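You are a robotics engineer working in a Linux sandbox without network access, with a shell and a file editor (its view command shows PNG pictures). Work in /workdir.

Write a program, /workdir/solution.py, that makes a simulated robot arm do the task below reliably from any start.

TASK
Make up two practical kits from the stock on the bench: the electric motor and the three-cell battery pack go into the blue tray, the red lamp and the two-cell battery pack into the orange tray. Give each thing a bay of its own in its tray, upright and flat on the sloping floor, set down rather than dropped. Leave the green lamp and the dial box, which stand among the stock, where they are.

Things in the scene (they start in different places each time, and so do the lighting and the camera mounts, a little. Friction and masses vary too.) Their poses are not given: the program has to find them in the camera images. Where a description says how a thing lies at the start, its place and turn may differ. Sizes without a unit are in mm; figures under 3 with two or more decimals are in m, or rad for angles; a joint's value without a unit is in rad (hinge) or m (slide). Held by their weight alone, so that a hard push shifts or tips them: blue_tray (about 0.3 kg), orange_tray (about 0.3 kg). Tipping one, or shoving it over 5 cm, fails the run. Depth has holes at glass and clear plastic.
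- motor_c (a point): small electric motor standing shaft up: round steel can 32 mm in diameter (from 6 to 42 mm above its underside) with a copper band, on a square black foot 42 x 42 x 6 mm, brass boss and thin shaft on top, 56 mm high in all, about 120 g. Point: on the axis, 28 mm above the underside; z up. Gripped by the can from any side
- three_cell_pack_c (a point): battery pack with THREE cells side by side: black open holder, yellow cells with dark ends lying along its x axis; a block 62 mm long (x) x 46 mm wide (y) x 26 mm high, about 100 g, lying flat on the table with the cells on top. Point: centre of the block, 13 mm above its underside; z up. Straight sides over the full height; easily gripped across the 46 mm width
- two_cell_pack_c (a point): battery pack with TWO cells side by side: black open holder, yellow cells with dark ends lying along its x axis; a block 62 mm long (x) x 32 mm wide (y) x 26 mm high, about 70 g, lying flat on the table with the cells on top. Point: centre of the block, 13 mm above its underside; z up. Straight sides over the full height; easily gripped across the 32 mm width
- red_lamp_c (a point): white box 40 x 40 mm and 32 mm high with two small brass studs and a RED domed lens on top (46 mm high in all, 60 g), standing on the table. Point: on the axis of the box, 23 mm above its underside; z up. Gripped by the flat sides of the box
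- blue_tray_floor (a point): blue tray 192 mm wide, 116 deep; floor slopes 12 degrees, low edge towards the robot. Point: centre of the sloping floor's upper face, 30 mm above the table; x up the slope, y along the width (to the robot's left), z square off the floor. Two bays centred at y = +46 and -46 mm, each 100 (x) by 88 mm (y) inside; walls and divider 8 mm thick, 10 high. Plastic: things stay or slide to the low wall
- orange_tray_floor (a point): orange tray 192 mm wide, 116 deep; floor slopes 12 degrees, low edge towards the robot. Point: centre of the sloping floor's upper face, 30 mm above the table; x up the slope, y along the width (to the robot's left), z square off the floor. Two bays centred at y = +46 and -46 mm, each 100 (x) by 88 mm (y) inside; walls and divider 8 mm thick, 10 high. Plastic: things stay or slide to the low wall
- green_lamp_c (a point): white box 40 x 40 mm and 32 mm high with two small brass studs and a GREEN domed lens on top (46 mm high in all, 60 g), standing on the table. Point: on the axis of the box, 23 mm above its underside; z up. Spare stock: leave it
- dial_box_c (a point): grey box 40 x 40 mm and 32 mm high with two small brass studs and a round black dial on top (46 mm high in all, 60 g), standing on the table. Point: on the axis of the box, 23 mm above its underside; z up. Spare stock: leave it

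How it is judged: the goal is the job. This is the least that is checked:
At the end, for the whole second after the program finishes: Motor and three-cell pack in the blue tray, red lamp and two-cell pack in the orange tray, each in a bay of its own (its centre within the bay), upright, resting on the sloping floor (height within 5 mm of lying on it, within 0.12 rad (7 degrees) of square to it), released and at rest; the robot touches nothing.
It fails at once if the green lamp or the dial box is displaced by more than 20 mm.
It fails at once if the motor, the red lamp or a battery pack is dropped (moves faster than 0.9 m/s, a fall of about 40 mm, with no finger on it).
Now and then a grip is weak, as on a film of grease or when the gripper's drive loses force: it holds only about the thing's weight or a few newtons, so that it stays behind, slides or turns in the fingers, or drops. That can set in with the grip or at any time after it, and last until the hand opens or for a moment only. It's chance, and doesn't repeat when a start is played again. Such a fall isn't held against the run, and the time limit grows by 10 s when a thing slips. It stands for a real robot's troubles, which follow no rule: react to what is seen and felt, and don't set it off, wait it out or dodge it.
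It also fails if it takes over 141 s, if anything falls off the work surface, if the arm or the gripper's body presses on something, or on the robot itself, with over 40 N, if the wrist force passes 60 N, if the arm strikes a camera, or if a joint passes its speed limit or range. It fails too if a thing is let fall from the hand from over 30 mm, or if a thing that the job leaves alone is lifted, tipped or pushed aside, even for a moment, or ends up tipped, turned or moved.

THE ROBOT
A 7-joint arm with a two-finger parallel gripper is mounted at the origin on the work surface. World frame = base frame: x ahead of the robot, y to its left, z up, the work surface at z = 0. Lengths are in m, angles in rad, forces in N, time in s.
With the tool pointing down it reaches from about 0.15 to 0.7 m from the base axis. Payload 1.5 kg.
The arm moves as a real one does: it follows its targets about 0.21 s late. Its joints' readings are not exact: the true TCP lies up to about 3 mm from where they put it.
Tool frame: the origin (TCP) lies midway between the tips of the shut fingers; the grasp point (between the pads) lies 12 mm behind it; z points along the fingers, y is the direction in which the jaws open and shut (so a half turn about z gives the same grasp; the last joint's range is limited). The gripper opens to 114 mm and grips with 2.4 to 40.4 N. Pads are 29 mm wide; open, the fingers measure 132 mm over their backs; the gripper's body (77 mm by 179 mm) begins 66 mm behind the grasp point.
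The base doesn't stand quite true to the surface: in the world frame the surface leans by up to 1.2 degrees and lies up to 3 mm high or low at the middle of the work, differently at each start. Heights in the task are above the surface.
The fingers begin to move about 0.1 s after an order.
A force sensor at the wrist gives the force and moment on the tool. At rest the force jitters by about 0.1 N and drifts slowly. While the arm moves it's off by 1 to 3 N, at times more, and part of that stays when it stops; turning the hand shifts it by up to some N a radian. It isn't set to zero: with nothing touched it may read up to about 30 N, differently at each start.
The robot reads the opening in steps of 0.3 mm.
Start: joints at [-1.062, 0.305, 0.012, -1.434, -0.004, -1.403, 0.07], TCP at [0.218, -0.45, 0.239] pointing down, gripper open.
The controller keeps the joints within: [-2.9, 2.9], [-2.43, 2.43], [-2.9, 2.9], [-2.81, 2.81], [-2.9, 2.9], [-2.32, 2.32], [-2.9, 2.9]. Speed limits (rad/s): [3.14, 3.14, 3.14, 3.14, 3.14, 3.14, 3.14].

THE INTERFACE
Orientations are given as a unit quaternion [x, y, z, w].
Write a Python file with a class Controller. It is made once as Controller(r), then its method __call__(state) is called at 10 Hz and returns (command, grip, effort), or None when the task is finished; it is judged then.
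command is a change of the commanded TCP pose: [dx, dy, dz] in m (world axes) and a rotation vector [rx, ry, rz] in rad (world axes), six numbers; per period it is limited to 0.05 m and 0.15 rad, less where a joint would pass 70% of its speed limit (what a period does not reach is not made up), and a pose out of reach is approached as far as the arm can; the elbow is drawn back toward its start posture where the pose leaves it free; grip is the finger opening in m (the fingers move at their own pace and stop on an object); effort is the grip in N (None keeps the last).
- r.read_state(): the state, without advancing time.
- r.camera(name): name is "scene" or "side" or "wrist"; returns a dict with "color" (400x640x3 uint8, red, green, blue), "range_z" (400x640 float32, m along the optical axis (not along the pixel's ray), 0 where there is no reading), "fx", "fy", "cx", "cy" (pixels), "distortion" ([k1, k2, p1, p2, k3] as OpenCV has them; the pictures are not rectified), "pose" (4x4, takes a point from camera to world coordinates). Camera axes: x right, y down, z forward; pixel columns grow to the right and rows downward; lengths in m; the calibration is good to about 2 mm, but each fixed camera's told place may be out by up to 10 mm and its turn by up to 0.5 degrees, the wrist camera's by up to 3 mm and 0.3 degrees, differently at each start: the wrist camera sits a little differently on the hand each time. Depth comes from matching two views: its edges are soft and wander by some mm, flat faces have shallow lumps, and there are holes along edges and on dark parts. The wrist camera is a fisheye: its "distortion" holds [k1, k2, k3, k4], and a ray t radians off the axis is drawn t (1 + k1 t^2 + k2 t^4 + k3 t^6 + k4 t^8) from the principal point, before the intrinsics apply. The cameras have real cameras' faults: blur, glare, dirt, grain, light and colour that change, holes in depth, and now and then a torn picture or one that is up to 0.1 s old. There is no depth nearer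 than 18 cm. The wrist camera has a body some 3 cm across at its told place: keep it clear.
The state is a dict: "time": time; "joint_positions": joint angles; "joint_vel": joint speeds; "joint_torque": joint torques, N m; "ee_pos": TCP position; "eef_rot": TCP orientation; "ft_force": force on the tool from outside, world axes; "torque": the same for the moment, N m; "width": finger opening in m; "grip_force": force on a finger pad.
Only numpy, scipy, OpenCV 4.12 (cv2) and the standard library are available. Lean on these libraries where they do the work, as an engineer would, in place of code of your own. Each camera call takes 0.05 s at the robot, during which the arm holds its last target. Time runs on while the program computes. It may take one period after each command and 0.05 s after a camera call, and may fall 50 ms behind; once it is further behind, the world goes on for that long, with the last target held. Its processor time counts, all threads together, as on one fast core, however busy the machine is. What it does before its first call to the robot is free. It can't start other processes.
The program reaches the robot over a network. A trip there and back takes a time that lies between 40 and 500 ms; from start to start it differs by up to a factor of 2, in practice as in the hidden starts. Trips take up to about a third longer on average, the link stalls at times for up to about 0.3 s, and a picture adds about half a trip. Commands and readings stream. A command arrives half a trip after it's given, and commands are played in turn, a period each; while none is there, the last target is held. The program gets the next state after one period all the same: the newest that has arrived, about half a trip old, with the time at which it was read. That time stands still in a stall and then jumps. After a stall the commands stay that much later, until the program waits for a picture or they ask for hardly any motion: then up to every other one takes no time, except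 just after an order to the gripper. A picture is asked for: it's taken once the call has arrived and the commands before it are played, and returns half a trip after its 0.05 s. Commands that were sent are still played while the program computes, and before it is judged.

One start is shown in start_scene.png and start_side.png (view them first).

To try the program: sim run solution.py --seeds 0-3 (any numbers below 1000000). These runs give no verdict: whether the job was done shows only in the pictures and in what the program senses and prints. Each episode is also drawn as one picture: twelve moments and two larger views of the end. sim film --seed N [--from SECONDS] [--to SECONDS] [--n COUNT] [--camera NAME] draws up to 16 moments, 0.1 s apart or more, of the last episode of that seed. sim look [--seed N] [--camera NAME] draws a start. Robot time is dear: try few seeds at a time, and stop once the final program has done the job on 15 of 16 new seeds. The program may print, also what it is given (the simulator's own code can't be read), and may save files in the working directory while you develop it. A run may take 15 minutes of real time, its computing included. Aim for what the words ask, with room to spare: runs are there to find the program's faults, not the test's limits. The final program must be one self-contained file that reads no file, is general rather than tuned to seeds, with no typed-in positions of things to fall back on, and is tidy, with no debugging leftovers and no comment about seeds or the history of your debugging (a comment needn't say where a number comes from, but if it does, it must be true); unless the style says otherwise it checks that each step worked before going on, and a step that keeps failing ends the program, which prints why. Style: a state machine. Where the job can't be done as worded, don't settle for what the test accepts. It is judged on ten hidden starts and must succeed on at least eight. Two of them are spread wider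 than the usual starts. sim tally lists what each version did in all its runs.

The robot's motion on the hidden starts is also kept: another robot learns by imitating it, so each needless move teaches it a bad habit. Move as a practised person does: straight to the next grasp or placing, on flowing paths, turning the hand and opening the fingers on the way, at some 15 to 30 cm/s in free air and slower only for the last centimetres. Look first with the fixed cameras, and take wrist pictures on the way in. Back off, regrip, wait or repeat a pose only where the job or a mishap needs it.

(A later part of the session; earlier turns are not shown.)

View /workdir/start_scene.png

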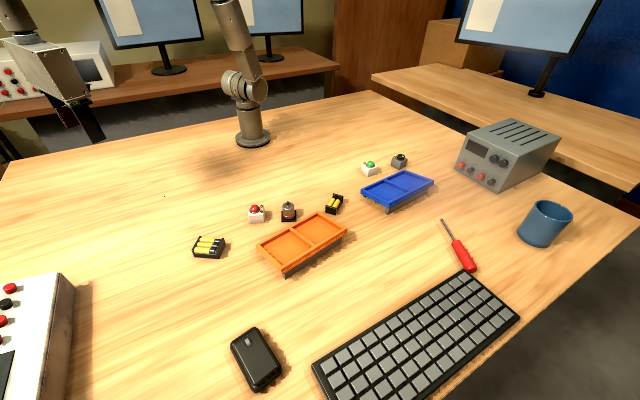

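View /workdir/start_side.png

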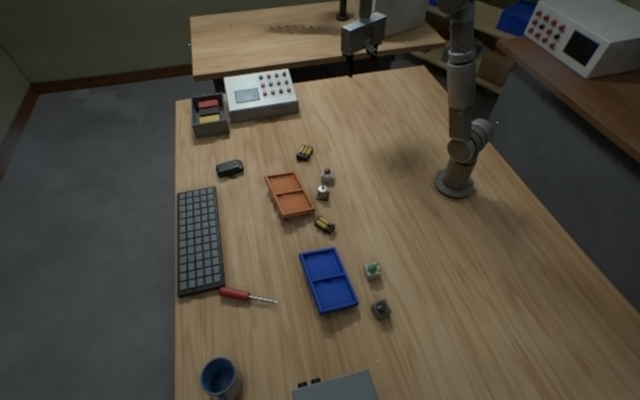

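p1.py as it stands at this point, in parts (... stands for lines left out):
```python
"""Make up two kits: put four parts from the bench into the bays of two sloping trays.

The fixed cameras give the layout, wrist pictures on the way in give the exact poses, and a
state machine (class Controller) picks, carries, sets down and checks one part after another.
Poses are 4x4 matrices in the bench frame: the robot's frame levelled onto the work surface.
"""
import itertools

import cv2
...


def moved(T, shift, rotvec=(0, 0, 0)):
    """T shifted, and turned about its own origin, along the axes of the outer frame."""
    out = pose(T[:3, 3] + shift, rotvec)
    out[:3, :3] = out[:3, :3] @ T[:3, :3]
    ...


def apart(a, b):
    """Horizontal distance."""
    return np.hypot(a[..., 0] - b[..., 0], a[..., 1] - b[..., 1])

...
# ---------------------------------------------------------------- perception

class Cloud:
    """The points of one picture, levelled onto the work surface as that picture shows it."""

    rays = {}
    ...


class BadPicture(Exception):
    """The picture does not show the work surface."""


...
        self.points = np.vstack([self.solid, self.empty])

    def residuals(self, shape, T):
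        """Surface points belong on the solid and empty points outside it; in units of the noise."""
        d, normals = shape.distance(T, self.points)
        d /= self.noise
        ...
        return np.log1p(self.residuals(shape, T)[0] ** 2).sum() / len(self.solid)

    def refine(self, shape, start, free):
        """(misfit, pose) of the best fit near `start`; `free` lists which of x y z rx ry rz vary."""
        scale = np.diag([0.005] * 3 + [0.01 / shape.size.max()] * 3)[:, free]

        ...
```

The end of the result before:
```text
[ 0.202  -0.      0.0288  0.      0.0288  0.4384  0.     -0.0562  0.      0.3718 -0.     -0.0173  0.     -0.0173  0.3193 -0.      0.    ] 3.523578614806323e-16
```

```bash
cd /workdir; cat > solution.py <<'E'
"""Make up two kits: put four parts from the bench into the bays of two sloping trays.

The fixed cameras give the layout and wrist pictures on the way in give the exact poses. A state
machine (class Controller) then picks, carries, sets down and checks one part after another.
Poses are 4x4 matrices in the bench frame, which is the robot's frame levelled onto the work
surface. Lengths are in m unless said otherwise.
"""
import enum
import itertools
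from collections import Counter, namedtuple

import cv2
import numpy as np
from scipy.optimize import least_squares, linear_sum_assignment
from scipy.spatial import cKDTree
from scipy.spatial.transform import Rotation

cv2.setNumThreads(1)

X, Y, UP = np.eye(3)
SLOPE = np.radians(12)
BENCH_MIN, BENCH_MAX = np.array([0.10, -0.70]), np.array([0.90, 0.70])     # area that is searched
CELL = 0.004                # of the height map

PERIOD = 0.1
CRUISE, ACCELERATION = 0.28, 0.6
TURN_ARM = 0.22             # path length that one radian of hand rotation counts for
LOOK_HEIGHT = 0.115         # of the TCP above a part's underside, for a wrist picture of it
LOOK_BACK = 0.02            # the hand stays this far back, so the fingers don't hide the part
SHOULDER, WRIST_TO_TCP = np.array([0, 0, 0.2]), 0.32
GRIP_FORCE = 20.0
TOUCH_FORCE, BUMP_FORCE = 2.5, 7.0
GOOD_FIT = 0.75             # largest misfit of a shape to a wrist picture that counts as a match
MAX_TRIES = 6
TIME_LIMIT = 141.0


# ---------------------------------------------------------------- geometry

def pose(position=(0, 0, 0), rotvec=(0, 0, 0)):
    T = np.eye(4)
    T[:3, :3] = cv2.Rodrigues(np.array(rotvec, float))[0]
    T[:3, 3] = position
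    return T


def apply(T, points):
    return points @ T[:3, :3].T + T[:3, 3]


def local(T, points):
    return (points - T[:3, 3]) @ T[:3, :3]


def moved(T, shift, rotvec=(0, 0, 0)):
    """T shifted, and turned about its own origin, along the axes of the outer frame."""
    out = pose(T[:3, 3] + shift, rotvec)
    out[:3, :3] = out[:3, :3] @ T[:3, :3]
    return out


def swing(a, b):
    """Rotation vector of the shortest turn that takes direction a to direction b."""
    axis = np.cross(a, b)
    sine = np.linalg.norm(axis)
    return axis / sine * np.arctan2(sine, a @ b) if sine > 1e-9 else X * (np.pi if a @ b < 0 else 0)


def hand_pose(position, yaw, lean=(0, 0, 0)):
    return pose(position, lean) @ pose(rotvec=yaw * UP) @ np.diag([1.0, -1, -1, 1])


def hand_angles(T):
    """(yaw, lean x, lean y): the inverse of hand_pose."""
    lean = swing(UP, -T[:3, 2])
    heading = pose(rotvec=-lean)[:3, :3] @ T[:3, 0]
    return np.array([np.arctan2(heading[1], heading[0]), lean[0], lean[1]])


def apart(a, b):
    """Horizontal distance."""
    return np.hypot(a[..., 0] - b[..., 0], a[..., 1] - b[..., 1])


def thin(points, count):
    return points[np.linspace(0, len(points) - 1, min(count, len(points))).astype(int)]


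def stack(arrays):
    return np.vstack([np.zeros((0, 3))] + list(arrays))


def signed_distance(excess):
    return np.linalg.norm(np.maximum(excess, 0), axis=-1) + np.minimum(excess.max(-1), 0)


def box(p, centre, size):
    return signed_distance(np.abs(p - centre) - np.array(size) / 2)


def cylinder(p, centre, radius, length, axis=2):
    q = np.roll(p - centre, 2 - axis, axis=-1)
    return signed_distance(np.stack([np.hypot(q[..., 0], q[..., 1]) - radius,
                                     np.abs(q[..., 2]) - length / 2], -1))


# ---------------------------------------------------------------- the things

class Shape:
    """A solid as a grid of signed distances. `solids` and `size` are in mm, about its centre."""

    def __init__(self, solids, size, step=1.5, margin=24):
        self.size = np.array(size) / 1000
        axes = [np.arange(-s / 2 - margin, s / 2 + margin + step, step) for s in size]
        grid = np.stack(np.meshgrid(*axes, indexing="ij"), -1)
        field = np.min(solids(grid), axis=0)
        self.origin, self.step, self.cells = grid[0, 0, 0] / 1000, step / 1000, field.shape
        self.field = field.ravel() / 1000
        self.normals = np.stack(np.gradient(field, step), -1).reshape(-1, 3)
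        skin = grid[np.abs(field) <= step / 2] / 1000
        self.skin = skin[np.unique(np.round(skin / 0.007), axis=0, return_index=True)[1]]

    def distance(self, T, points):
        """Signed distance of each point from the solid at pose T, and the way it grows."""
        exact = (local(T, points) - self.origin) / self.step
        index = np.clip(np.rint(exact), 0, np.array(self.cells) - 1)
        cell = np.ravel_multi_index(index.astype(int).T, self.cells)
        normals = self.normals[cell]
        rest = np.einsum("ij,ij->i", normals, exact - index) * self.step
        return self.field[cell] + rest, normals @ T[:3, :3].T


def tray_solids(p):
    return ([box(p, (0, 0, -4), (116, 192, 8))]
            + [box(p, (x, 0, 5), (8, 192, 10)) for x in (-54, 54)]
            + [box(p, (0, y, 5), (116, 8, 10)) for y in (-92, 0, 92)])


def pack_shape(cells, width):
    def solids(p):
        return ([box(p, (0, 0, -4), (62, width, 18))]
                + [box(p, (x, 0, 0), (4, width, 26)) for x in (-29, 29)]
                + [cylinder(p, (0, 14.5 * (k - (cells - 1) / 2), 5), 7.4, 54, axis=0) for k in range(cells)])
    return Shape(solids, (62, width, 26))


TRAY = Shape(tray_solids, (116, 192, 20), step=2)
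MOTOR = Shape(lambda p: [cylinder(p, (0, 0, -25), 23, 6), cylinder(p, (0, 0, -4), 16, 36),
                         cylinder(p, (0, 0, 16), 5, 4), cylinder(p, (0, 0, 21), 2, 14)], (42, 42, 56))
KNOB_BOX = Shape(lambda p: [box(p, (0, 0, -7), (40, 40, 32)), cylinder(p, (4, 0, 13), 12, 8),
                            np.linalg.norm(p - (4, 0, 10), axis=-1) - 13], (40, 40, 46))
PACK3, PACK2 = pack_shape(3, 46), pack_shape(2, 32)
PACKS = (PACK3, PACK2)

STOCK = {"motor": MOTOR, "three-cell pack": PACK3, "two-cell pack": PACK2,
         "red lamp": KNOB_BOX, "green lamp": KNOB_BOX, "dial box": KNOB_BOX}
KITS = {"motor": "blue tray", "three-cell pack": "blue tray",
        "red lamp": "orange tray", "two-cell pack": "orange tray"}
BAYS = (-0.046, 0.046)


class Thing:
    def __init__(self, name, shape, T):
        self.name, self.shape, self.T = name, shape, T
        self.measured = False       # by the wrist camera
        self.disturbed = False      # may lie any way up, somewhere near T

    @property
    def centre(self):
        return self.T[:3, 3]

    @property
    def margin(self):
        return 0.005 if self.measured else 0.011

    def skin(self):
        return apply(self.T, self.shape.skin)

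    def covers(self, points):
        return self.shape.distance(self.T, points)[0] < self.margin


class Tray(Thing):
    def covers(self, points):
        q = local(self.T, points)
        beneath = (np.abs(q[:, :2]) < TRAY.size[:2] / 2 + self.margin + 0.003).all(1) & (q[:, 2] < 0)
        return beneath | super().covers(points)

    def holds(self, point):
        return (np.abs(local(self.T, point)[:2]) < TRAY.size[:2] / 2).all()

    def bay_of(self, thing):
        """The bay in which the thing stands flat on the floor, or None."""
        x, y, z = local(self.T, thing.centre)
        flat = abs(z - thing.shape.size[2] / 2) < 0.003 and thing.T[:3, 2] @ self.T[:3, 2] > np.cos(0.09)
        return next((bay for bay in BAYS if flat and abs(x) < 0.04 and abs(y - bay) < 0.034), None)


# ---------------------------------------------------------------- perception

class BadPicture(Exception):
    """The picture does not show the work surface."""


def bench_frame(plane):
    return pose((0, 0, plane[2]), (plane[1], -plane[0], 0))


class Cloud:
    """The points of one picture, levelled onto the work surface as that picture shows it."""

    rays = {}

    def __init__(self, camera, frame):
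        wrist = camera == "wrist"
        stride, self.noise = (2, 0.0015) if wrist else (1, 0.003)
        if camera not in self.rays:
            self.rays[camera] = self.ray_table(frame, wrist)[::stride, ::stride]
        depth = frame["range_z"][::stride, ::stride]
        jump = cv2.dilate(depth, None) - cv2.erode(np.where(depth > 0, depth, np.float32(9)), None)
        good = (depth > 0) & (jump < 9 * stride * depth / frame["fx"])      # no smear behind edges
        points = apply(frame["pose"], self.rays[camera][good] * depth[good, None])
        x, y, z = points.T
        keep = (x > BENCH_MIN[0]) & (x < BENCH_MAX[0]) & (y > BENCH_MIN[1]) & (y < BENCH_MAX[1]) & (z > -0.05)
        points, eye = points[keep], frame["pose"][:3, 3]
        self.rgb = cv2.medianBlur(frame["color"], 3)[::stride, ::stride][good][keep] + 8.0
        self.plane = self.fit_plane(points[apart(points, eye) < 0.3] if wrist else points)
        level = bench_frame(self.plane)
        self.points, self.eye = local(level, points), local(level, eye)

    @staticmethod
    def ray_table(frame, fisheye):
        K = np.array([[frame["fx"], 0, frame["cx"]], [0, frame["fy"], frame["cy"]], [0, 0, 1]])
        rows, cols = frame["range_z"].shape
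        uv = np.dstack(np.meshgrid(np.arange(0, cols, 4) + 1.5, np.arange(0, rows, 4) + 1.5))
        undistort = cv2.fisheye.undistortPoints if fisheye else cv2.undistortPoints
        xy = undistort(uv.reshape(-1, 1, 2), K, np.array(frame["distortion"], float))
        return np.dstack([cv2.resize(xy.reshape(uv.shape), (cols, rows)), np.ones((rows, cols))])

    @staticmethod
    def fit_plane(points):
        """(a, b, c) of the surface z = a x + b y + c."""
        p = thin(points[np.abs(points[:, 2]) < 0.04], 3000)
        if len(p) < 300:
            raise BadPicture
        A = np.c_[p[:, :2], np.ones(len(p))]
        plane = np.array([0, 0, np.percentile(p[:, 2], 35)])
        for band in (0.012, 0.008, 0.005, 0.004, 0.003):
            inside = np.abs(A @ plane - p[:, 2]) < band
            plane = np.linalg.lstsq(A[inside], p[inside, 2], rcond=None)[0]
        return plane

    def shift(self, offset):
        self.points[:, :2] += offset
        self.eye[:2] += offset


class Patch:
    """What pictures show around one place, `others` left out: surface points and empty space."""

    def __init__(self, clouds, centre, radius, others=(), floor=0.0):
        self.noise = clouds[0].noise
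        self.views, empty = [], []
        for cloud in clouds:
            near = np.flatnonzero(apart(cloud.points, centre) < max(radius + 0.05, 0.12))
            p, rgb = cloud.points[near], cloud.rgb[near]
            wood = rgb[p[:, 2] < 2 * self.noise]
            if len(wood) < 10:
                continue
            mine = (p[:, 2] > 0.009) & (p[:, 2] < 0.12) & (apart(p, centre) < radius)
            for other in others:
                if apart(other.centre, centre) < radius + other.shape.size.max():
                    mine[mine] = ~other.covers(p[mine])
            tint = np.log(rgb[mine] / np.median(thin(wood, 500), axis=0))   # colour against the wood's
            self.views.append((p[mine], tint))
            for height in floor + np.array([0.012, 0.020, 0.028, 0.038]):
                q = thin(p[p[:, 2] < height - 3 * self.noise], 3000)
                q += (cloud.eye - q) * ((height - q[:, 2]) / (cloud.eye[2] - q[:, 2]))[:, None]
                empty.append(q[apart(q, centre) < radius])
        solid = stack(p for p, _ in self.views)
        self.count = len(solid)
        self.solid, self.tint = thin(solid, 400), thin(stack(tint for _, tint in self.views), 400)
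        self.points = np.vstack([self.solid, thin(stack(empty), 900)])

    def residuals(self, shape, T):
        """Surface points belong on the solid and empty points outside it; in units of the noise."""
        d, normals = shape.distance(T, self.points)
        d /= self.noise
        d[len(self.solid):] += 0.3
        counts = (d < 0) | (np.arange(len(d)) < len(self.solid))
        return d * counts, normals * counts[:, None] / self.noise

    def misfit(self, shape, T):
        return np.log1p(self.residuals(shape, T)[0] ** 2).sum() / len(self.solid)

    def refine(self, shape, start, free):
        """(misfit, pose) of the best fit near `start`; `free` lists which of x y z rx ry rz vary."""
        scale = np.diag([0.005] * 3 + [0.01 / shape.size.max()] * 3)[:, free]

        def at(x):
            return moved(start, *np.split(scale @ x, 2))

        def jacobian(x):
            T = at(x)
            normals = self.residuals(shape, T)[1]
            return -np.c_[normals, np.cross(self.points - T[:3, 3], normals)] @ scale

        T = at(least_squares(lambda x: self.residuals(shape, at(x))[0], np.zeros(len(free)), jacobian,
                             loss="soft_l1", ftol=1e-3, xtol=1e-2, max_nfev=12).x)
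        return self.misfit(shape, T), T

    def middle(self):
        return np.median(self.solid[self.solid[:, 2] >= np.percentile(self.solid[:, 2], 40)], axis=0)

    def resting(self, support, height):
        """Pose at the patch's middle, parallel to the support and `height` above it."""
        return support @ pose((*local(support, self.middle())[:2], height))

    def fit_upright(self, shape, tray=None, rounds=2):
        """Fit the shape standing on the bench, or in a tray."""
        T = self.resting(tray.T if tray else np.eye(4), shape.size[2] / 2)
        yaws = np.arange(0, {MOTOR: 0.1, KNOB_BOX: 2 * np.pi}.get(shape, np.pi), np.pi / 8)
        for _ in range(rounds):
            start = min((T @ pose(rotvec=yaw * UP) for yaw in yaws), key=lambda S: self.misfit(shape, S))
            misfit, T = self.refine(shape, start, [0, 1, 2, 5] if tray else [0, 1, 5])
        return misfit + self.miscolour(shape, T), T

    def fit_any_way(self, shape, tray=None):
        """Fit the shape lying on any of its faces, or leaning."""
        fits = []
        for up in (UP, X) if shape is MOTOR else (UP, -UP, X, -X, Y, -Y):
            T = self.resting(tray.T if tray else np.eye(4), np.abs(up) @ shape.size / 2)
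            starts = [T @ pose(rotvec=yaw * UP) @ pose(rotvec=swing(up, UP))
                      for yaw in np.arange(0, 2 * np.pi, np.pi / 8)]
            starts.sort(key=lambda S: self.misfit(shape, S) + self.miscolour(shape, S))
            for start in starts[:4 if shape is MOTOR else 2]:
                misfit, T = self.refine(shape, self.refine(shape, start, [0, 1, 2, 5])[1], list(range(6)))
                fits.append((misfit + self.miscolour(shape, T), T))
        return min(fits, key=lambda fit: fit[0])

    def miscolour(self, shape, T):
        """A pack is nearly a plain block; its yellow cells tell which way up it is."""
        if shape not in PACKS:
            return 0.0
        q = local(T, self.solid)
        yellow = (self.tint[:, 1] - self.tint[:, 2] > 0.1) & (self.tint[:, 1] > -0.7)
        cells = (q[:, 2] > 0.002) & (np.abs(q[:, 0]) < 0.028)
        return 1.5 * np.mean(yellow & ~cells) + max(0.4 * cells.mean() - np.mean(yellow & cells), 0)

    def top_colour(self, T):
        """(redness, greenness, brightness) of the top of a box with a lens or a dial."""
        rows = []
        for p, tint in self.views:
            q = local(T, p)
            tint = tint[(q[:, 2] > 0.005) & (np.hypot(q[:, 0], q[:, 1]) < 0.022)]
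            if len(tint) >= 5:
                low, high = np.percentile(tint[:, 0] - tint[:, 1], (10, 90))
                rows.append((min(high, 1.0), min(-low, 1.0), np.percentile(tint.mean(1), 70)))
        return np.mean(rows, axis=0) if rows else np.zeros(3)


def height_map(clouds):
    """Mean height in each cell of the bench, small gaps filled from the neighbours."""
    p = stack(cloud.points for cloud in clouds)
    shape = np.round((BENCH_MAX - BENCH_MIN) / CELL).astype(int)
    cells = np.ravel_multi_index(((p[:, :2] - BENCH_MIN) / CELL).astype(int).T, shape, mode="clip")
    total, count = (cv2.GaussianBlur(np.bincount(cells, w, shape.prod()).reshape(shape).astype(np.float32),
                                     (0, 0), 1.0) for w in (np.clip(p[:, 2], 0, 0.08), None))
    return total / (count + 1e-3)


def cell_centres(shape):
    return (np.stack(np.indices(shape), -1) + 0.5) * CELL


def fit_tray(cloud, T, others=()):
    patch = Patch([cloud], T[:3, 3], 0.125, others)
    return patch.refine(TRAY, T, [0, 1, 2, 5]) if patch.count > 150 else (np.inf, T)


def find_trays(clouds):
    """Match a tray's ramp to the height map, then shift the clouds so that they agree on the trays."""
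    def tray_pose(xy, yaw):
        return pose((*xy, 0.030), yaw * UP) @ pose(rotvec=-SLOPE * Y)

    def blueness(T):
        rgb = stack(cloud.rgb[apart(cloud.points, T[:3, 3]) < 0.05] for cloud in clouds)
        return np.median(rgb[:, 2] / rgb[:, 0])

    heights, half, yaws, costs = height_map(clouds), np.array([24, 30]), np.arange(-0.7, 0.71, 0.1), []
    for yaw in yaws:
        x, y = np.moveaxis((cell_centres(2 * half) - half * CELL) @ pose(rotvec=yaw * UP)[:2, :2], -1, 0)
        ramp = np.where((np.abs(x) < 0.059) & (np.abs(y) < 0.098), 0.033 + x * np.tan(SLOPE), 0)
        costs.append(cv2.matchTemplate(heights, ramp.astype(np.float32), cv2.TM_SQDIFF))
    costs = np.array(costs)
    places = BENCH_MIN + cell_centres(costs.shape[1:]) + (half - 0.5) * CELL
    fits = []
    for _ in range(2):
        k, i, j = np.unravel_index(costs.argmin(), costs.shape)
        costs[:, apart(places, places[i, j]) < 0.12] = np.inf
        fits.append([fit_tray(cloud, tray_pose(places[i, j], yaws[k])) for cloud in clouds])
    if max(misfit for row in fits for misfit, _ in row) > 1.5:
        return None
    seen = np.array([[(*T[:2, 3], np.arctan2(-T[0, 1], T[1, 1])) for _, T in row] for row in fits])
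    mean = seen.mean(1)
    for k, cloud in enumerate(clouds):
        cloud.shift((mean - seen[:, k]).mean(0)[:2])
    poses = sorted((tray_pose(m[:2], m[2]) for m in mean), key=blueness)
    return {name: Tray(name, TRAY, T) for name, T in zip(("orange tray", "blue tray"), poses)}


def find_bumps(clouds, trays):
    """Places within reach where something of a part's size stands on the bench."""
    heights = height_map(clouds)
    places = BENCH_MIN + cell_centres(heights.shape)
    for tray in trays:
        heights[(np.abs((places - tray.centre[:2]) @ tray.T[:2, :2]) < (0.064, 0.104)).all(-1)] = 0
    tall = cv2.dilate((heights > 0.07).astype(np.uint8), np.ones((9, 9)))
    heights = np.minimum(heights, 0.03)
    bump = cv2.GaussianBlur(heights, (0, 0), 3.5) - cv2.GaussianBlur(heights, (0, 0), 10)
    radius = np.linalg.norm(places, axis=-1)
    peaks = ((bump == cv2.dilate(bump, np.ones((11, 11)))) & (bump > 0.004) & (tall == 0)
             & (radius > 0.2) & (radius < 0.79))
    return places[peaks][np.argsort(-bump[peaks])][:12]


def judge_bump(patch):
    """{name: (cost, pose)}: how well each item of the stock explains the patch."""
    low = np.percentile(patch.solid[:, 2], 85) < 0.033
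    fits = {shape: patch.fit_upright(shape, rounds=1) for shape in (PACKS if low else (MOTOR, KNOB_BOX))}
    red, green, bright = (0, 0, 0) if low else patch.top_colour(fits[KNOB_BOX][1])
    colour = {"red lamp": 0.2 - 0.5 * red - 0.5 * bright, "green lamp": 0.2 - 0.5 * green - 0.5 * bright,
              "dial box": 0.2 + 0.5 * bright}
    return {name: (fits[shape][0] + colour.get(name, 0), fits[shape][1])
            for name, shape in STOCK.items() if shape in fits}


class World:
    """Where the trays, the stock and all other things on the bench are."""

    def __init__(self):
        self.trays, self.stock, self.bumps = {}, {}, []
        self.clutter = np.zeros((0, 3))
        self.correction = None      # takes the fixed cameras' x, y to the wrist camera's
        self.shifts = []            # bring the two fixed cameras into agreement

    def survey(self, clouds):
        """Find everything in the fixed cameras' clouds. True if all of it was found."""
        eyes = [cloud.eye[:2].copy() for cloud in clouds]
        self.trays = find_trays(clouds)
        if not self.trays:
            return False
        self.shifts = [cloud.eye[:2] - eye for cloud, eye in zip(clouds, eyes)]
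        trays = self.trays.values()
        patches = [Patch(clouds, place, 0.045, trays) for place in find_bumps(clouds, trays)]
        self.bumps = [judge_bump(patch) for patch in patches if patch.count >= 20]
        if not self.name_bumps():
            return False
        p = stack(cloud.points for cloud in clouds)
        p = p[(p[:, 2] > 0.012) & (p[:, 2] < 0.18) & (np.hypot(p[:, 0], p[:, 1]) > 0.16)]
        _, first, count = np.unique(np.round(p / 0.01).astype(int) @ (1, 1000, 1000000),
                                    return_index=True, return_counts=True)
        p = p[first[count >= 4]]
        self.clutter = p[cKDTree(stack(t.skin() for t in self.things())).query(p, distance_upper_bound=0.03)[0] > 1]
        return True

    def name_bumps(self):
        """Give each name to a bump, at the least cost over all."""
        costs = np.array([[bump.get(name, (9,))[0] for bump in self.bumps] for name in STOCK])
        rows, columns = linear_sum_assignment(costs)
        if len(rows) < len(STOCK) or costs[rows, columns].max() > 1.6:
            return False
        for name, k in zip(STOCK, columns):
            if name not in self.stock or self.stock[name].bump is not self.bumps[k]:
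                offset = 0 if self.correction is None else self.correction
                self.stock[name] = Thing(name, STOCK[name], moved(self.bumps[k][name][1], offset))
                self.stock[name].bump = self.bumps[k]
        return True

    def doubt(self, thing):
        """The wrist camera saw something else where this thing was thought to be."""
        cost, T = thing.bump[thing.name]
        thing.bump[thing.name] = (cost + 0.4, T)
        return self.name_bumps()

    def things(self, but=None):
        return [t for t in (*self.trays.values(), *self.stock.values()) if t is not but]

    def obstacles(self, but=None):
        return stack([self.clutter] + [t.skin() for t in self.things(but)])

    def tray_under(self, point):
        return next((tray for tray in self.trays.values() if tray.holds(point)), None)

    def free_bays(self, thing):
        tray = self.trays[KITS[thing.name]]
        inside = [local(tray.T, t.centre)[1] for t in self.stock.values()
                  if t is not thing and tray.holds(t.centre)]
        return [bay for bay in BAYS if all(abs(y - bay) > 0.05 for y in inside)]

    def in_place(self, thing):
        return self.trays[KITS[thing.name]].bay_of(thing) in self.free_bays(thing)

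    def patch(self, cloud, thing, centre, radius=0.055):
        tray = self.tray_under(centre)
        floor = apply(tray.T, local(tray.T, centre) * (1, 1, 0))[2] if tray else 0.0
        return Patch([cloud], centre, radius, self.things(but=thing), floor), tray

    def measure_tray(self, cloud, tray, but=None):
        misfit, T = fit_tray(cloud, tray.T, [t for t in self.things(tray) if t is not but])
        if misfit < GOOD_FIT:
            tray.T, tray.measured = T, True
        return misfit < GOOD_FIT

    def measure(self, cloud, thing):
        """Update a thing that is expected upright near its last pose. True if it was seen so."""
        patch, tray = self.patch(cloud, thing, thing.centre)
        if patch.count < 60:
            return False
        misfit, T = patch.fit_upright(thing.shape, tray)
        if misfit > GOOD_FIT or not self.confirms(patch, thing, misfit, T):
            return False
        if self.correction is None:
            self.correction = (T[:3, 3] - thing.centre) * (1, 1, 0)
            self.clutter += self.correction
            for other in self.things():
                other.T = other.T if other.measured else moved(other.T, self.correction)
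        thing.T, thing.measured, thing.disturbed = T, True, False
        return True

    @staticmethod
    def confirms(patch, thing, misfit, T):
        """Tell the thing from the ones that look much like it."""
        if thing.name == "red lamp":
            red, _, bright = patch.top_colour(T)
            return red > 0.25 and red + 2 * bright > 0
        if thing.shape in PACKS and not thing.measured:
            return misfit < patch.refine(PACK2 if thing.shape is PACK3 else PACK3, T, [0, 1, 5])[0] + 0.1
        return True

    def strays(self, clouds, thing):
        """Middles of the part-sized clusters of points that nothing known explains, nearest first."""
        p = stack(cloud.points for cloud in clouds)
        p = p[(p[:, 2] > 0.012) & (p[:, 2] < 0.095) & (np.hypot(p[:, 0], p[:, 1]) > 0.18)]
        for other in self.things(but=thing):
            near = apart(p, other.centre) < other.shape.size.max()
            near[near] = other.shape.distance(other.T, p[near])[0] < 3.5 * clouds[0].noise
            p = p[~(near | other.covers(p))]
        if len(self.clutter):
            p = p[cKDTree(self.clutter[:, :2]).query(p[:, :2], distance_upper_bound=0.02)[0] > 1]
        found = []
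        while len(p) >= 40 and len(found) < 3:
            seeds = thin(p, 300)
            counts = cKDTree(p).query_ball_point(seeds, 0.02, return_length=True)
            if counts.max() < 30:
                break
            cluster = apart(p, seeds[counts.argmax()]) < 0.05
            found.append(np.median(p[cluster], axis=0))
            p = p[~cluster]
        return sorted(found, key=lambda middle: apart(middle, thing.centre))

    def measure_any_way(self, cloud, thing, middle):
        """Update a thing that may lie any way up near `middle`. True if its shape fits there."""
        patch, tray = self.patch(cloud, thing, middle, 0.05)
        if patch.count < 60:
            return False
        misfit, T = patch.fit_any_way(thing.shape, tray)
        upright_misfit, upright = patch.fit_upright(thing.shape, tray)
        if upright_misfit < misfit + 0.08:
            misfit, T = upright_misfit, upright
        if misfit > GOOD_FIT + 0.15:
            return False
        thing.T, thing.measured, thing.disturbed = T, True, False
        return True


# ---------------------------------------------------------------- planning

# hand: its pose in the thing's frame; face: the thing's axis that is to point up when it is set down
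Grasp = namedtuple("Grasp", "hand width face penalty")
# pick, place: poses of the hand; tray: where the thing goes, or None for a spot on the bench
Plan = namedtuple("Plan", "cost grasp pick opening place tray")


def make_grasp(point, approach, jaws, width, face, penalty=0.0):
    hand = np.eye(4)
    hand[:3] = np.c_[np.cross(jaws, approach), jaws, approach, point + 0.012 * approach]
    return Grasp(hand, width, face, penalty)


def jaw_width(shape, jaws):
    return 0.032 if shape is MOTOR else np.abs(jaws) @ shape.size


def upright_grasps(shape):
    """From above. A pack's long way, and shallow grasps, are for when there is no other room."""
    tips = 0.014 if shape is MOTOR else 0.008
    for yaw in np.arange(0, 2 * np.pi - 0.01, np.pi / (12 if shape is MOTOR else 2)):
        jaws = np.array([np.cos(yaw), np.sin(yaw), 0])
        width = jaw_width(shape, jaws)
        for rise, penalty in ((0, 0), (0.007, 0.5)):
            point = (tips + rise + 0.012 - shape.size[2] / 2) * UP
            yield make_grasp(point, -UP, jaws, width, UP, penalty + 0.4 * (width > 0.06))


def tipped_grasps(thing):
    """Slanted grasps that let the hand give the thing a quarter turn, or else grasps to move it as it lies."""
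    shape, up = thing.shape, thing.T[2, :3]
    if shape is MOTOR:
        top = up * (1, 1, 0) / np.hypot(*up[:2])
    else:
        top = np.eye(3)[np.abs(up).argmax()] * np.sign(up[np.abs(up).argmax()])
    for face, sign in itertools.product((Y, -Y) if top[2] else (UP,), (1, -1)):
        jaws = sign * np.cross(top, face)
        width = jaw_width(shape, jaws)
        middle = -0.004 * UP * (shape not in PACKS)
        point = middle + sum(max(0.023 - np.abs(a) @ shape.size / 2 - middle @ a, 0) * a for a in (top, face))
        yield make_grasp(point, -(top + face) / np.sqrt(2), jaws, width, face)
        yield make_grasp(middle + max(0.021 - np.abs(top) @ shape.size / 2, 0) * top, -top, jaws, width, top, 3.0)


def hand_room(hand, opening, obstacles):
    """Distance from the hand's fingers, body and camera to the nearest obstacle."""
    q = local(hand, obstacles[apart(obstacles, hand[:3, 3] - 0.04 * hand[:3, 2]) < 0.14])
    if len(q) == 0:
        return 1.0
    camera = box(q, (0.072, 0, -0.165), (0.04, 0.05, 0.04))
    q[:, 1] = np.abs(q[:, 1])
    return min(camera.min(), box(q, (0, opening / 2 + 0.005, -0.05), (0.029, 0.010, 0.1)).min(),
               box(q, (0, 0, -0.14), (0.077, 0.179, 0.124)).min())


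def tips_height(hand, opening):
    return hand[2, 3] - 0.0145 * abs(hand[2, 0]) - (opening / 2 + 0.009) * abs(hand[2, 1])


def strain(hand):
    """Cost of an arm posture; infinite out of reach or near the end of the last joint's range."""
    wrist = hand[:3, 3] - WRIST_TO_TCP * hand[:3, 2]
    twist = abs(hand_angles(hand)[0] - np.arctan2(wrist[1], wrist[0]))
    if not (0.24 < np.linalg.norm(wrist - SHOULDER) < 0.80 and twist < 2.2):
        return np.inf
    return 0.1 * max(twist - 1.2, 0)


def effort(A, B):
    """Cost of a move between two hand poses."""
    return apart(A[:3, 3], B[:3, 3]) + 0.12 * np.linalg.norm(hand_angles(A) - hand_angles(B))


def crowding(room):
    return np.inf if room < 0.001 else 60 * max(0.012 - room, 0)


def bay_places(world, thing, grasp):
    """(penalty, hand pose) for each way of standing the thing in a free bay, near its low wall."""
    tray, size = world.trays[KITS[thing.name]], thing.shape.size
    fingers = np.array([0.0145, grasp.width / 2 + 0.012])
    for bay, k in itertools.product(world.free_bays(thing), range(4)):
        turn = pose(rotvec=k * np.pi / 2 * UP)
        if thing.shape is MOTOR:                    # its foot may be turned any way
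            turn = turn @ pose(rotvec=swing(grasp.hand[:3, 0], X) * UP)
            extent = np.array([0.027, 0.027])
        else:
            extent = np.abs(turn[:2, :2]) @ size[:2] / 2
        extent = np.maximum(extent, np.abs((turn @ grasp.hand)[:2, :2]) @ fingers)
        room = np.min((0.050, 0.044) - extent)
        if room > 0.005:
            centre = (min(extent[0] - 0.041, 0), bay, size[2] / 2)
            yield 20 * max(0.012 - room, 0), tray.T @ pose(centre) @ turn @ grasp.hand


def bench_places(world, thing, grasp):
    """(penalty, hand pose) for setting the thing down on clear bench with grasp.face up."""
    spots = np.array(list(itertools.product(np.arange(0.30, 0.58, 0.03), np.arange(-0.36, 0.37, 0.04))))
    room = cKDTree(world.obstacles(but=thing)[:, :2]).query(spots)[0]
    lying = pose(rotvec=swing(grasp.face, UP))
    height = np.abs(grasp.face) @ thing.shape.size / 2 if thing.shape is not MOTOR or grasp.face[2] else 0.020
    for k in np.argsort(apart(spots, thing.centre) + 10 * np.maximum(0.11 - room, 0))[:4]:
        for yaw in np.arange(0, 2 * np.pi, np.pi / 6):
            T = pose((*spots[k], height), yaw * UP) @ lying
            next_picks = [T @ g.hand for g in tipped_grasps(Thing("", thing.shape, T))
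                          if not g.penalty] if grasp.face[2] < 0.5 else []
            if not next_picks or min(map(strain, next_picks)) < np.inf:
                yield 0.0, T @ grasp.hand


def plan_place(world, thing, grasp, pick, then=None):
    """(cost, hand pose, tray) of the best place for a thing held with `grasp`; None if there is none."""
    to_tray = grasp.hand[2, 2] < -0.99
    places = (bay_places if to_tray else bench_places)(world, thing, grasp)
    options = [(penalty + strain(place) + effort(pick, place) + (0 if then is None else apart(place[:3, 3], then)),
                place) for penalty, place in places]
    obstacles = world.obstacles(but=thing)
    for cost, place in sorted(options, key=lambda option: option[0]):
        if cost < np.inf and hand_room(place, grasp.width + (0.002 if to_tray else 0.03), obstacles) > 0.002:
            return cost, place, world.trays[KITS[thing.name]] if to_tray else None
    return None


def plan_job(world, thing, hand, then=None):
    """The best way to pick the thing and put it down, starting with the hand at `hand`."""
    obstacles = world.obstacles(but=thing)
    obstacles = obstacles[apart(obstacles, thing.centre) < 0.2]
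    grasps = upright_grasps(thing.shape) if thing.T[2, 2] > np.cos(0.8) else tipped_grasps(thing)
    picks = [(grasp, thing.T @ grasp.hand) for grasp in grasps]
    picks = [(grasp.penalty + strain(pick) + effort(hand, pick), grasp, pick) for grasp, pick in picks]
    best, least_carry = None, 0.0
    for cost, grasp, pick in sorted(picks, key=lambda option: option[0]):
        if cost + least_carry >= (best.cost if best else np.inf):
            break
        tightness, opening = min(
            (crowding(hand_room(pick, grasp.width + 2 * gap, obstacles)) + penalty, grasp.width + 2 * gap)
            for gap, penalty in ((0.012, 0), (0.008, 0.1), (0.005, 0.4)))
        if tightness == np.inf or tips_height(pick, opening) < 0.002:
            continue
        found = plan_place(world, thing, grasp, pick, then)
        if found and (best is None or cost + tightness + found[0] < best.cost):
            best = Plan(cost + tightness + found[0], grasp, pick, opening, *found[1:])
            least_carry = found[0] - 0.05
    return best


def best_order(world, things, start):
    """The things in the order that makes the empty moves shortest."""
    def length(order):
        starts = [start] + [world.trays[KITS[thing.name]].centre for thing in order]
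        return sum(apart(a, thing.centre) for a, thing in zip(starts, order))
    return min(itertools.permutations(things), key=length)


def look_pose(centre, base, like):
    """Hand pose for a wrist picture of a thing at `centre` that rests at height `base`."""
    hand = hand_pose((*centre[:2], base + LOOK_HEIGHT + 0.008), hand_angles(like)[0])
    return hand @ pose(-LOOK_BACK * X)


# ---------------------------------------------------------------- motion

def rounded(corners, radius):
    """Points along a polyline whose corners are cut by Bezier arcs."""
    corners = [c for c, before in zip(corners, [np.inf] + corners) if np.linalg.norm(c - before) > 1e-4]
    points, t = [corners[0]], np.linspace(0, 1, 12)[:, None]
    for k in range(1, len(corners) - 1):
        ends = []
        for j in (k - 1, k + 1):
            leg = corners[j] - corners[k]
            share = 0.75 if j in (0, len(corners) - 1) else 0.5
            ends.append(corners[k] + leg * min(share, radius / np.linalg.norm(leg)))
        points.extend((1 - t) ** 2 * ends[0] + 2 * t * (1 - t) * corners[k] + t ** 2 * ends[1])
    return np.array(points + [corners[-1]])


def trajectory(start, goal, via=(), straight=(0.0, 0.0), landing=None):
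    """Hand poses, a period apart, on a rounded path from start to goal.

    The hand does not turn in the first and last `straight` metres. With `landing` = (length, speed)
    the last stretch is taken at no more than that speed.
    """
    points = rounded([start[:3, 3], *via, goal[:3, 3]], 0.1)
    along = np.r_[0, np.cumsum(np.linalg.norm(np.diff(points, axis=0), axis=1))]
    u, length = np.linspace(0, 1, 200), along[-1]
    position = np.stack([np.interp(u * length, along, axis) for axis in points.T], 1)
    first, last = (min(s / max(length, 1e-6), 0.4) for s in straight)
    share = np.clip((u - first) / (1 - first - last), 0, 1)
    share = share * share * (3 - 2 * share)
    angles = hand_angles(start) + np.outer(share, hand_angles(goal) - hand_angles(start))
    steps = np.diff(np.c_[position, TURN_ARM * angles], axis=0)
    ds = np.linalg.norm(steps, axis=1) + 1e-9
    limit = np.full(len(u), CRUISE)
    if landing:
        limit[(1 - u) * length < landing[0]] = landing[1]
    limit[[0, -1]] = 0
    s = np.r_[0, np.cumsum(ds)]
    speed = np.sqrt(np.min(limit ** 2 + 2 * ACCELERATION * np.abs(s[:, None] - s), axis=1))
    time = np.r_[0, np.cumsum(2 * ds / (speed[:-1] + speed[1:]))]
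    ticks = np.linspace(0, time[-1], int(np.ceil(time[-1] / PERIOD)) + 1)[1:]
    rows = np.stack([np.interp(ticks, time, column) for column in np.c_[position, angles].T], 1)
    return [hand_pose(row[:3], row[3], (row[4], row[5], 0)) for row in rows]


def safe_height(a, b, obstacles, hang):
    """Least TCP height on the way from a to b, with something hanging `hang` below the TCP."""
    way = (b - a)[:2]
    t = np.clip((obstacles - a)[:, :2] @ way / (way @ way + 1e-9), 0, 1)
    distance = apart(obstacles, a[:2] + t[:, None] * way)
    under_fingers = np.max(obstacles[distance < 0.065, 2], initial=0) + hang + 0.03
    under_body = np.max(obstacles[distance < 0.12, 2], initial=0) - 0.078 + 0.025
    return max(under_fingers, under_body)


class Arm:
    """Keeps track of the commanded pose. Its motions are generators of one command per period."""

    def __init__(self):
        self.state = None           # newest readings
        self.target = None          # commanded TCP pose in the robot's frame
        self.bench = np.eye(4)      # takes bench to robot coordinates
        self.opening = 0.114
        self.moved_at = 0.0

    def update(self, state):
        self.state = state
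        if self.target is None:
            self.target = self.reading()

    def reading(self):
        return pose(self.state["ee_pos"], Rotation.from_quat(self.state["eef_rot"]).as_rotvec())

    @property
    def hand(self):
        return np.linalg.inv(self.bench) @ self.target

    @property
    def actual(self):
        return np.linalg.inv(self.bench) @ self.reading()

    def step_to(self, hand):
        target = self.bench @ hand
        turn = Rotation.from_matrix(target[:3, :3] @ self.target[:3, :3].T).as_rotvec()
        command = np.r_[target[:3, 3] - self.target[:3, 3], turn]
        command /= max(1, np.linalg.norm(command[:3]) / 0.045, np.linalg.norm(turn) / 0.145)
        self.target, self.moved_at = moved(self.target, command[:3], command[3:]), self.state["time"]
        return command

    def follow(self, path, stop=lambda: False):
        """True if the path was followed to its end, False if `stop` cut it short."""
        for hand in path:
            if stop():
                return False
            yield self.step_to(hand)
        return True

    def wait(self, done, longest):
        until = self.state["time"] + longest
        while not done() and self.state["time"] < until:
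            yield np.zeros(6)
        return done()

    def at_rest(self):
        return self.state["time"] - self.moved_at > 0.45 and np.abs(self.state["joint_vel"][[1, 3, 5]]).max() < 0.025

    def settle(self):
        """Come to rest, and take up any difference between the commanded and the measured pose."""
        if (yield from self.wait(self.at_rest, 1.5)):
            self.target = self.reading()

    def push(self, since):
        """Force against the fingertips that has built up from the reading `since`."""
        return (since - self.state["ft_force"]) @ self.target[:3, 2]


# ---------------------------------------------------------------- the state machine

class State(enum.Enum):
    SURVEY = enum.auto()
    CHOOSE = enum.auto()
    APPROACH = enum.auto()
    LOCATE = enum.auto()
    SEARCH = enum.auto()
    GRASP = enum.auto()
    CARRY = enum.auto()
    SET_DOWN = enum.auto()
    RELEASE = enum.auto()
    CHECK = enum.auto()
    RECOVER = enum.auto()
    END = enum.auto()


class Controller:
    """Each state is a generator method: it yields the arm's commands and returns the next state."""

    def __init__(self, r):
        self.robot, self.arm, self.world = r, Arm(), World()
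        self.handlers = {state: getattr(self, state.name.lower()) for state in State if state is not State.END}
        self.state, self.step = State.SURVEY, self.survey()
        self.todo, self.tries = list(KITS), Counter()
        self.thing = self.plan = None
        self.then = None            # where the hand goes after this thing
        self.held_width = None
        self.sag = 0.0              # how far the held thing may have slid down in the fingers
        self.planes = []            # the work surface in each wrist picture that was trusted

    def __call__(self, readings):
        self.arm.update(readings)
        while self.state is not State.END:
            try:
                return next(self.step), self.arm.opening, GRIP_FORCE
            except StopIteration as finished:
                self.state = finished.value
                if self.state is not State.END:
                    self.step = self.handlers[self.state]()
        return None

    # ---- helpers

    def say(self, text):
        print(f"{self.arm.state['time']:6.1f} s  {text}")

    def give_up(self, why):
        self.say(f"stopping: {why}")
        return State.END

    def retry(self, step, why, state):
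        """Go to `state` for another try, unless this step keeps failing."""
        name = self.thing.name if self.thing else "bench"
        self.tries[name, step] += 1
        if self.tries[name, step] >= MAX_TRIES:
            return self.give_up(f"{name}: {why}, {MAX_TRIES} times")
        self.say(f"{name}: {why}")
        return state

    def fixed_clouds(self):
        return [Cloud(camera, self.robot.camera(camera)) for camera in ("scene", "side")]

    def wrist_cloud(self, still=False):
        """A wrist picture, which also updates the bench frame; None if there is no usable one.

        A picture taken in motion may be older than its pose. It then shows the surface at the
        wrong height, and is taken again at rest.
        """
        for at_rest in (still or not self.planes, True, True):
            if at_rest:
                yield from self.arm.settle()
            try:
                cloud = Cloud("wrist", self.robot.camera("wrist"))
            except BadPicture:
                continue
            here = np.r_[self.arm.target[:2, 3], 1]
            if at_rest or abs(cloud.plane @ here - apply(self.arm.bench, here * (1, 1, 0))[2]) < 0.003:
                self.planes.append(cloud.plane)
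                slope = np.mean(self.planes, axis=0)[:2]
                self.arm.bench = bench_frame((*slope, cloud.plane @ here - slope @ here[:2]))
                return cloud
        return None

    def base_of(self, thing):
        tray = self.world.tray_under(thing.centre)
        return tray.centre[2] - 0.005 if tray else 0.0

    def route(self, goal, hang=0.0, but=None):
        """Path to a pose in free air: up along the fingers as far as needed, then across."""
        hand = self.arm.hand
        a, b = hand[:3, 3], goal[:3, 3]
        top = safe_height(a, b, self.world.obstacles(but), hang)
        if a[2] >= top - 0.01 and b[2] >= top - 0.01:
            return trajectory(hand, goal)
        top = max(top, b[2] if a[2] < top - 0.01 else a[2], 0.09)
        over_start = a - hand[:3, 2] * max(top - a[2], 0) / -hand[2, 2]
        over_goal = b - goal[:3, 2] * max(top - b[2], 0) / -goal[2, 2]
        return trajectory(hand, goal, [over_start, over_goal], straight=(0.6 * max(top - a[2], 0), 0))

    def grip_changed(self):
        return abs(self.arm.state["width"] - self.held_width) > 0.003

    # ---- states

    def survey(self):
        """Find the trays and the stock with the fixed cameras."""
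        try:
            if self.world.survey(self.fixed_clouds()):
                return State.CHOOSE
        except BadPicture:
            pass
        yield np.zeros(6)
        self.world = World()
        return self.retry("survey", "the fixed cameras do not show both trays and all the stock", State.SURVEY)

    def choose(self):
        """Take the next thing: the nearest in the long run that the fingers have room for."""
        yield from ()
        if not self.todo:
            self.say("both kits are made up")
            return State.END
        if self.arm.state["time"] > TIME_LIMIT - 8:
            return self.give_up(f"out of time with {', '.join(self.todo)} left")
        hand, things = self.arm.hand, [self.world.stock[name] for name in self.todo]
        order = sorted(best_order(self.world, things, hand[:3, 3]),
                       key=lambda t: not (t.disturbed or self.world.tray_under(t.centre)))
        for thing in order:
            self.thing, self.then = thing, next((t.centre for t in order if t is not thing), None)
            self.plan = None if thing.disturbed else plan_job(self.world, thing, hand, self.then)
            if self.plan or thing.disturbed:
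                return State.APPROACH
        self.thing = order[0]
        return State.APPROACH

    def approach(self):
        """Move to where the wrist camera sees the thing, turning and opening the hand on the way."""
        like = self.plan.pick if self.plan else self.arm.hand
        if self.plan:
            self.arm.opening = self.plan.opening
        yield from self.arm.follow(self.route(look_pose(self.thing.centre, self.base_of(self.thing), like)))
        return State.LOCATE

    def locate(self):
        """Measure the thing with the wrist camera, make sure it is the right one, and plan the grasp."""
        thing, world = self.thing, self.world
        for still in (False, True):
            cloud = yield from self.wrist_cloud(still)
            if cloud is None:
                return self.retry("look", "no usable wrist picture", State.LOCATE)
            for tray in world.trays.values():
                if apart(tray.centre, thing.centre) < 0.16:
                    world.measure_tray(cloud, tray)
            if not thing.disturbed and world.measure(cloud, thing):
                break
            if thing.measured:
                strays = world.strays([cloud], thing)
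                if strays and world.measure_any_way(cloud, thing, strays[0]):
                    if apart(thing.centre, self.arm.hand[:3, 3]) < 0.06:
                        break
                    return self.retry("look", "found a little way off", State.CHOOSE)
        else:
            if thing.measured:
                return self.retry("look", "not seen where it was expected", State.SEARCH)
            if not world.doubt(thing):
                return self.give_up(f"nothing on the bench looks like the {thing.name}")
            return self.retry("look", "the wrist camera does not confirm it", State.CHOOSE)
        if world.in_place(thing):
            self.say(f"{thing.name}: stands in the {KITS[thing.name]}")
            self.todo.remove(thing.name)
            return State.CHOOSE
        self.plan = plan_job(world, thing, self.arm.hand, self.then)
        if self.plan is None:
            return self.retry("plan", "no room to grasp it or to set it down", State.CHOOSE)
        return State.GRASP

    def search(self):
        """Look for a lost thing with the fixed cameras."""
        yield from self.arm.settle()
        try:
            clouds = self.fixed_clouds()
        except BadPicture:
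            return self.retry("search", "no usable pictures", State.SEARCH)
        for cloud, shift in zip(clouds, self.world.shifts):
            cloud.shift(shift + self.world.correction[:2])
        strays = self.world.strays(clouds, self.thing)
        if strays:
            self.thing.T = pose(strays[self.tries[self.thing.name, "search"] % len(strays)])
        else:                       # the hand may hide it: look from the other side of the spot
            yield from self.arm.follow(self.route(self.arm.hand @ pose((-0.06, 0, -0.03))))
        self.thing.disturbed, self.plan = True, None
        if strays:
            return self.retry("search", "found with the fixed cameras", State.APPROACH)
        return self.retry("search", "not found with the fixed cameras", State.LOCATE)

    def grasp(self):
        """Go down over the thing and close the fingers."""
        arm, plan = self.arm, self.plan
        arm.opening = plan.opening
        change = np.linalg.norm(hand_angles(plan.pick) - hand_angles(arm.hand))
        lead = 0.075 if change < 0.5 else 0.11
        above = (plan.pick @ pose(-lead * UP))[:3, 3]
        path = trajectory(arm.hand, plan.pick, [above], straight=(0, 0.06), landing=(0.008, 0.06))
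        force = arm.state["ft_force"]
        if not (yield from arm.follow(path, lambda: arm.push(force) > BUMP_FORCE)):
            return self.retry("grasp", "the fingers met something on the way down", State.RECOVER)
        arm.opening = 0.0
        yield from arm.wait(lambda: arm.state["grip_force"] > GRIP_FORCE / 2 or arm.state["width"] < 0.01, 1.5)
        self.held_width, self.sag = arm.state["width"], 0.0
        if abs(self.held_width - plan.grasp.width) > 0.005:
            return self.retry("grasp", f"the fingers closed to {self.held_width * 1000:.0f} mm", State.RECOVER)
        if arm.state["grip_force"] < GRIP_FORCE / 4:
            return self.retry("grasp", "the grip is weak", State.RECOVER)
        return State.CARRY

    def carry(self):
        """Lift the thing and take it to just above its place, then measure the tray from there."""
        arm, plan, thing = self.arm, self.plan, self.thing
        hang = 0.015 if plan.tray else 0.04
        kept = yield from arm.follow(self.route(plan.place @ pose(-0.07 * UP), hang, thing), self.grip_changed)
        cloud = (yield from self.wrist_cloud()) if kept else None
        if self.grip_changed():
            thing.T = arm.actual @ np.linalg.inv(plan.grasp.hand)
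            return self.retry("carry", "slipped from the fingers", State.RECOVER)
        if plan.tray:
            before = plan.tray.T
            if not (cloud and self.world.measure_tray(cloud, plan.tray, but=thing)) and not plan.tray.measured:
                return self.retry("tray", f"the {plan.tray.name} is not seen below it", State.CARRY)
            self.plan = plan._replace(place=plan.tray.T @ np.linalg.inv(before) @ plan.place)
        return State.SET_DOWN

    def set_down(self):
        """Lower the thing until it is felt to touch."""
        arm, place = self.arm, self.plan.place
        down = -self.plan.tray.T[:3, 2] if self.plan.tray else -UP
        force = arm.state["ft_force"]

        def support():
            return (force - arm.state["ft_force"]) @ down

        path = trajectory(arm.hand, moved(place, 0.0005 * down), [place[:3, 3] - 0.04 * down],
                          straight=(0, 0.03), landing=(0.008, 0.025))
        if (yield from arm.follow(path, lambda: support() > BUMP_FORCE or self.grip_changed())):
            yield from arm.wait(lambda: support() > TOUCH_FORCE, 0.3)
            creep = [moved(place, depth * down) for depth in np.arange(0.0015, 0.005, 0.0008)]
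            yield from arm.follow(creep, lambda: support() > TOUCH_FORCE)
            yield from arm.wait(lambda: support() > TOUCH_FORCE or self.grip_changed(), 0.4)
        self.thing.T = arm.actual @ np.linalg.inv(self.plan.grasp.hand)
        if self.grip_changed():
            return self.retry("carry", "slipped from the fingers", State.RECOVER)
        if support() > TOUCH_FORCE:
            overshoot = (arm.hand[:3, 3] - arm.actual[:3, 3]) @ down
            yield arm.step_to(moved(arm.hand, -max(overshoot, 0) * down))
        return State.RELEASE

    def release(self):
        """Open the fingers a little and draw the hand back to where it can see the thing."""
        arm, thing = self.arm, self.thing
        arm.opening = self.held_width + 0.012
        if not (yield from arm.wait(lambda: arm.state["width"] > self.held_width + 0.002, 1.5)):
            return self.retry("release", "the fingers do not open", State.RELEASE)
        hand = arm.hand
        look = look_pose(thing.centre, self.base_of(thing), hand)
        if self.plan.tray:
            look = hand @ pose((-LOOK_BACK, 0, -LOOK_HEIGHT))
        via = (hand @ pose(-0.08 * UP))[:3, 3]
        yield from arm.follow(trajectory(hand, look, [via], straight=(0.05, 0)))
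        if self.plan.tray:
            return State.CHECK
        thing.disturbed = True
        return State.LOCATE

    def check(self):
        """See that the thing stands flat in its bay."""
        thing = self.thing
        cloud = yield from self.wrist_cloud()
        if cloud:
            self.world.measure_tray(cloud, self.plan.tray)
        if cloud and self.world.measure(cloud, thing) and self.world.in_place(thing):
            self.say(f"{thing.name}: stands in the {KITS[thing.name]}")
            self.todo.remove(thing.name)
            return State.CHOOSE
        thing.disturbed = True
        return self.retry("check", "not seen standing in its bay", State.LOCATE)

    def recover(self):
        """After a failed grasp or a slip: open the hand and go to look where the thing has got to."""
        arm, thing = self.arm, self.thing
        arm.opening = self.plan.opening
        yield from arm.wait(lambda: arm.state["width"] > min(self.held_width or 0, 0.03) + 0.002, 1.0)
        thing.T, thing.disturbed, self.plan = pose((*thing.centre[:2], 0.02)), True, None
        return State.APPROACH
E
cat > dev.py <<'E'
import pickle,time,os
exec(open('/workdir/solution.py').read())
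Base=Controller
class Rec:
    def __init__(s,r,o): s.r=r;s.o=o
    def camera(s,n):
        t=time.process_time();f=s.r.camera(n);s.o.fr.append((n,f,s.o.state.name,s.o.arm.state['time'],s.o.thing.name if s.o.thing else '',s.o.arm.bench.copy(),{t.name:t.T.copy() for t in s.o.world.things()} if s.o.world.trays else {}));return f
    def read_state(s): return s.r.read_state()
class Controller(Base):
    def __init__(s,r):
        s.fr=[];s.log=[];s.said=[];super().__init__(Rec(r,s));s.id='%d'%(time.time()*1000%1e9);print('id',s.id)
        m=Patch.fit_upright
    def say(s,t): s.said.append((s.arm.state['time'],t));super().say(t)
    def __call__(s,st):
        t=time.process_time();n=len(s.fr);out=None
        try: out=super().__call__(st)
        finally:
            s.log.append((st,s.state.name,s.arm.hand,s.arm.actual,s.arm.opening,time.process_time()-t,len(s.fr)-n))
            if out is None or (len(s.log)%400==0): pickle.dump((s.log,s.fr,s.said),open(f'/workdir/runs/{s.id}.pkl','wb'))
        return out
E
mkdir -p runs
cat > t4.py <<'E'
from util import *
import time
exec(open('solution.py').read())
for i in range(16):
    d=load(i);t0=time.process_time();w=World();ok=w.survey([Cloud(n,f) for n,f in d['frames'][:2]]);t1=time.process_time()
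    w2=World();ok2=w2.survey([Cloud(n,f) for n,f in d['frames'][2:4]]);t2=time.process_time()
    P=[plan_job(w,w.stock[n],hand_pose((.3,0,.2),0)) for n in KITS]
    print(i,ok,ok2,'%.2f %.2f'%(t1-t0,time.process_time()-t2),len(w.clutter),np.round([t.bump[t.name][0] for t in w.stock.values()],2),'%.3f'%max(apart(w.stock[n].centre,w2.stock[n].centre) for n in STOCK),[p and (round(p.grasp.width*1e3),round((p.opening-p.grasp.width)*500),round(float(p.cost),2)) for p in P])
E
export OMP_NUM_THREADS=1 OPENBLAS_NUM_THREADS=1; python3 t4.py
```

```text
0 True True 0.53 0.08 1581 [0.3  0.32 0.38 0.27 0.51 0.37] 0.003 [(32, 12, 0.93), (46, 12, 0.84), (40, 12, 0.55), (32, 12, 0.56)]
1 True True 0.48 0.07 1774 [0.36 0.31 0.34 0.27 0.45 0.45] 0.003 [(32, 12, 0.82), (46, 12, 0.73), (40, 12, 0.66), (32, 12, 0.52)]
2 True True 0.75 0.09 1674 [0.32 0.33 0.4  0.26 0.4  0.36] 0.003 [(32, 12, 0.72), (46, 12, 0.58), (40, 12, 0.62), (32, 12, 0.51)]
3 True True 0.76 0.10 1710 [0.33 0.33 0.38 0.14 0.4  0.31] 0.001 [(32, 12, 0.95), (46, 12, 0.69), (40, 12, 0.66), (32, 12, 0.44)]
4 True True 0.71 0.11 1753 [0.38 0.23 0.36 0.28 0.49 0.28] 0.001 [(32, 12, 0.7), (46, 12, 1.5), (40, 12, 0.53), (32, 12, 0.87)]
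5 True True 0.73 0.12 1923 [0.41 0.39 0.59 0.4  0.63 0.42] 0.005 [(32, 12, 0.44), (46, 12, 0.84), (40, 12, 0.94), (32, 12, 0.86)]
6 True True 0.70 0.10 1609 [0.33 0.34 0.4  0.26 0.37 0.42] 0.002 [(32, 12, 0.61), (46, 12, 0.84), (40, 12, 0.78), (32, 12, 0.72)]
7 True True 0.71 0.08 1630 [0.3  0.3  0.42 0.19 0.45 0.31] 0.005 [(32, 12, 0.57), (46, 12, 0.96), (40, 12, 0.65), (32, 12, 1.2)]
8 True True 0.69 0.09 1737 [0.67 0.34 0.39 0.38 0.44 0.22] 0.004 [(32, 12, 0.49), (46, 12, 0.57), (40, 12, 0.71), (32, 12, 0.66)]
9 True True 0.75 0.10 1678 [0.34 0.38 0.43 0.24 0.27 0.41] 0.002 [(32, 12, 0.85), (46, 12, 0.77), (40, 12, 0.75), (32, 12, 0.55)]
10 True True 0.68 0.08 1648 [0.2  0.39 0.35 0.4  0.22 0.26] 0.002 [(32, 12, 0.74), (46, 12, 0.91), (40, 12, 0.46), (32, 12, 0.84)]
11 True True 0.65 0.09 1807 [0.35 0.4  0.45 0.27 0.26 0.54] 0.002 [(32, 12, 0.42), (46, 12, 0.53), (40, 12, 0.6), (32, 12, 1.22)]
12 True True 0.63 0.08 1749 [0.45 0.39 0.37 0.29 0.38 0.24] 0.003 [(32, 12, 0.93), (46, 12, 0.64), (40, 12, 0.54), (62, 12, 1.84)]
13 True True 0.68 0.07 1709 [0.34 0.44 0.45 0.49 0.62 0.46] 0.004 [(32, 12, 0.46), (46, 12, 1.03), (40, 12, 0.89), (32, 12, 0.81)]
14 True True 0.60 0.06 1597 [0.4  0.39 0.47 0.27 0.29 0.5 ] 0.002 [(32, 12, 0.63), (46, 12, 1.06), (40, 12, 0.75), (32, 12, 0.54)]
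15 True True 0.71 0.08 1606 [0.43 0.31 0.42 0.33 0.33 0.41] 0.002 [(32, 12, 0.36), (46, 12, 1.01), (40, 12, 0.64), (32, 12, 0.81)]
```

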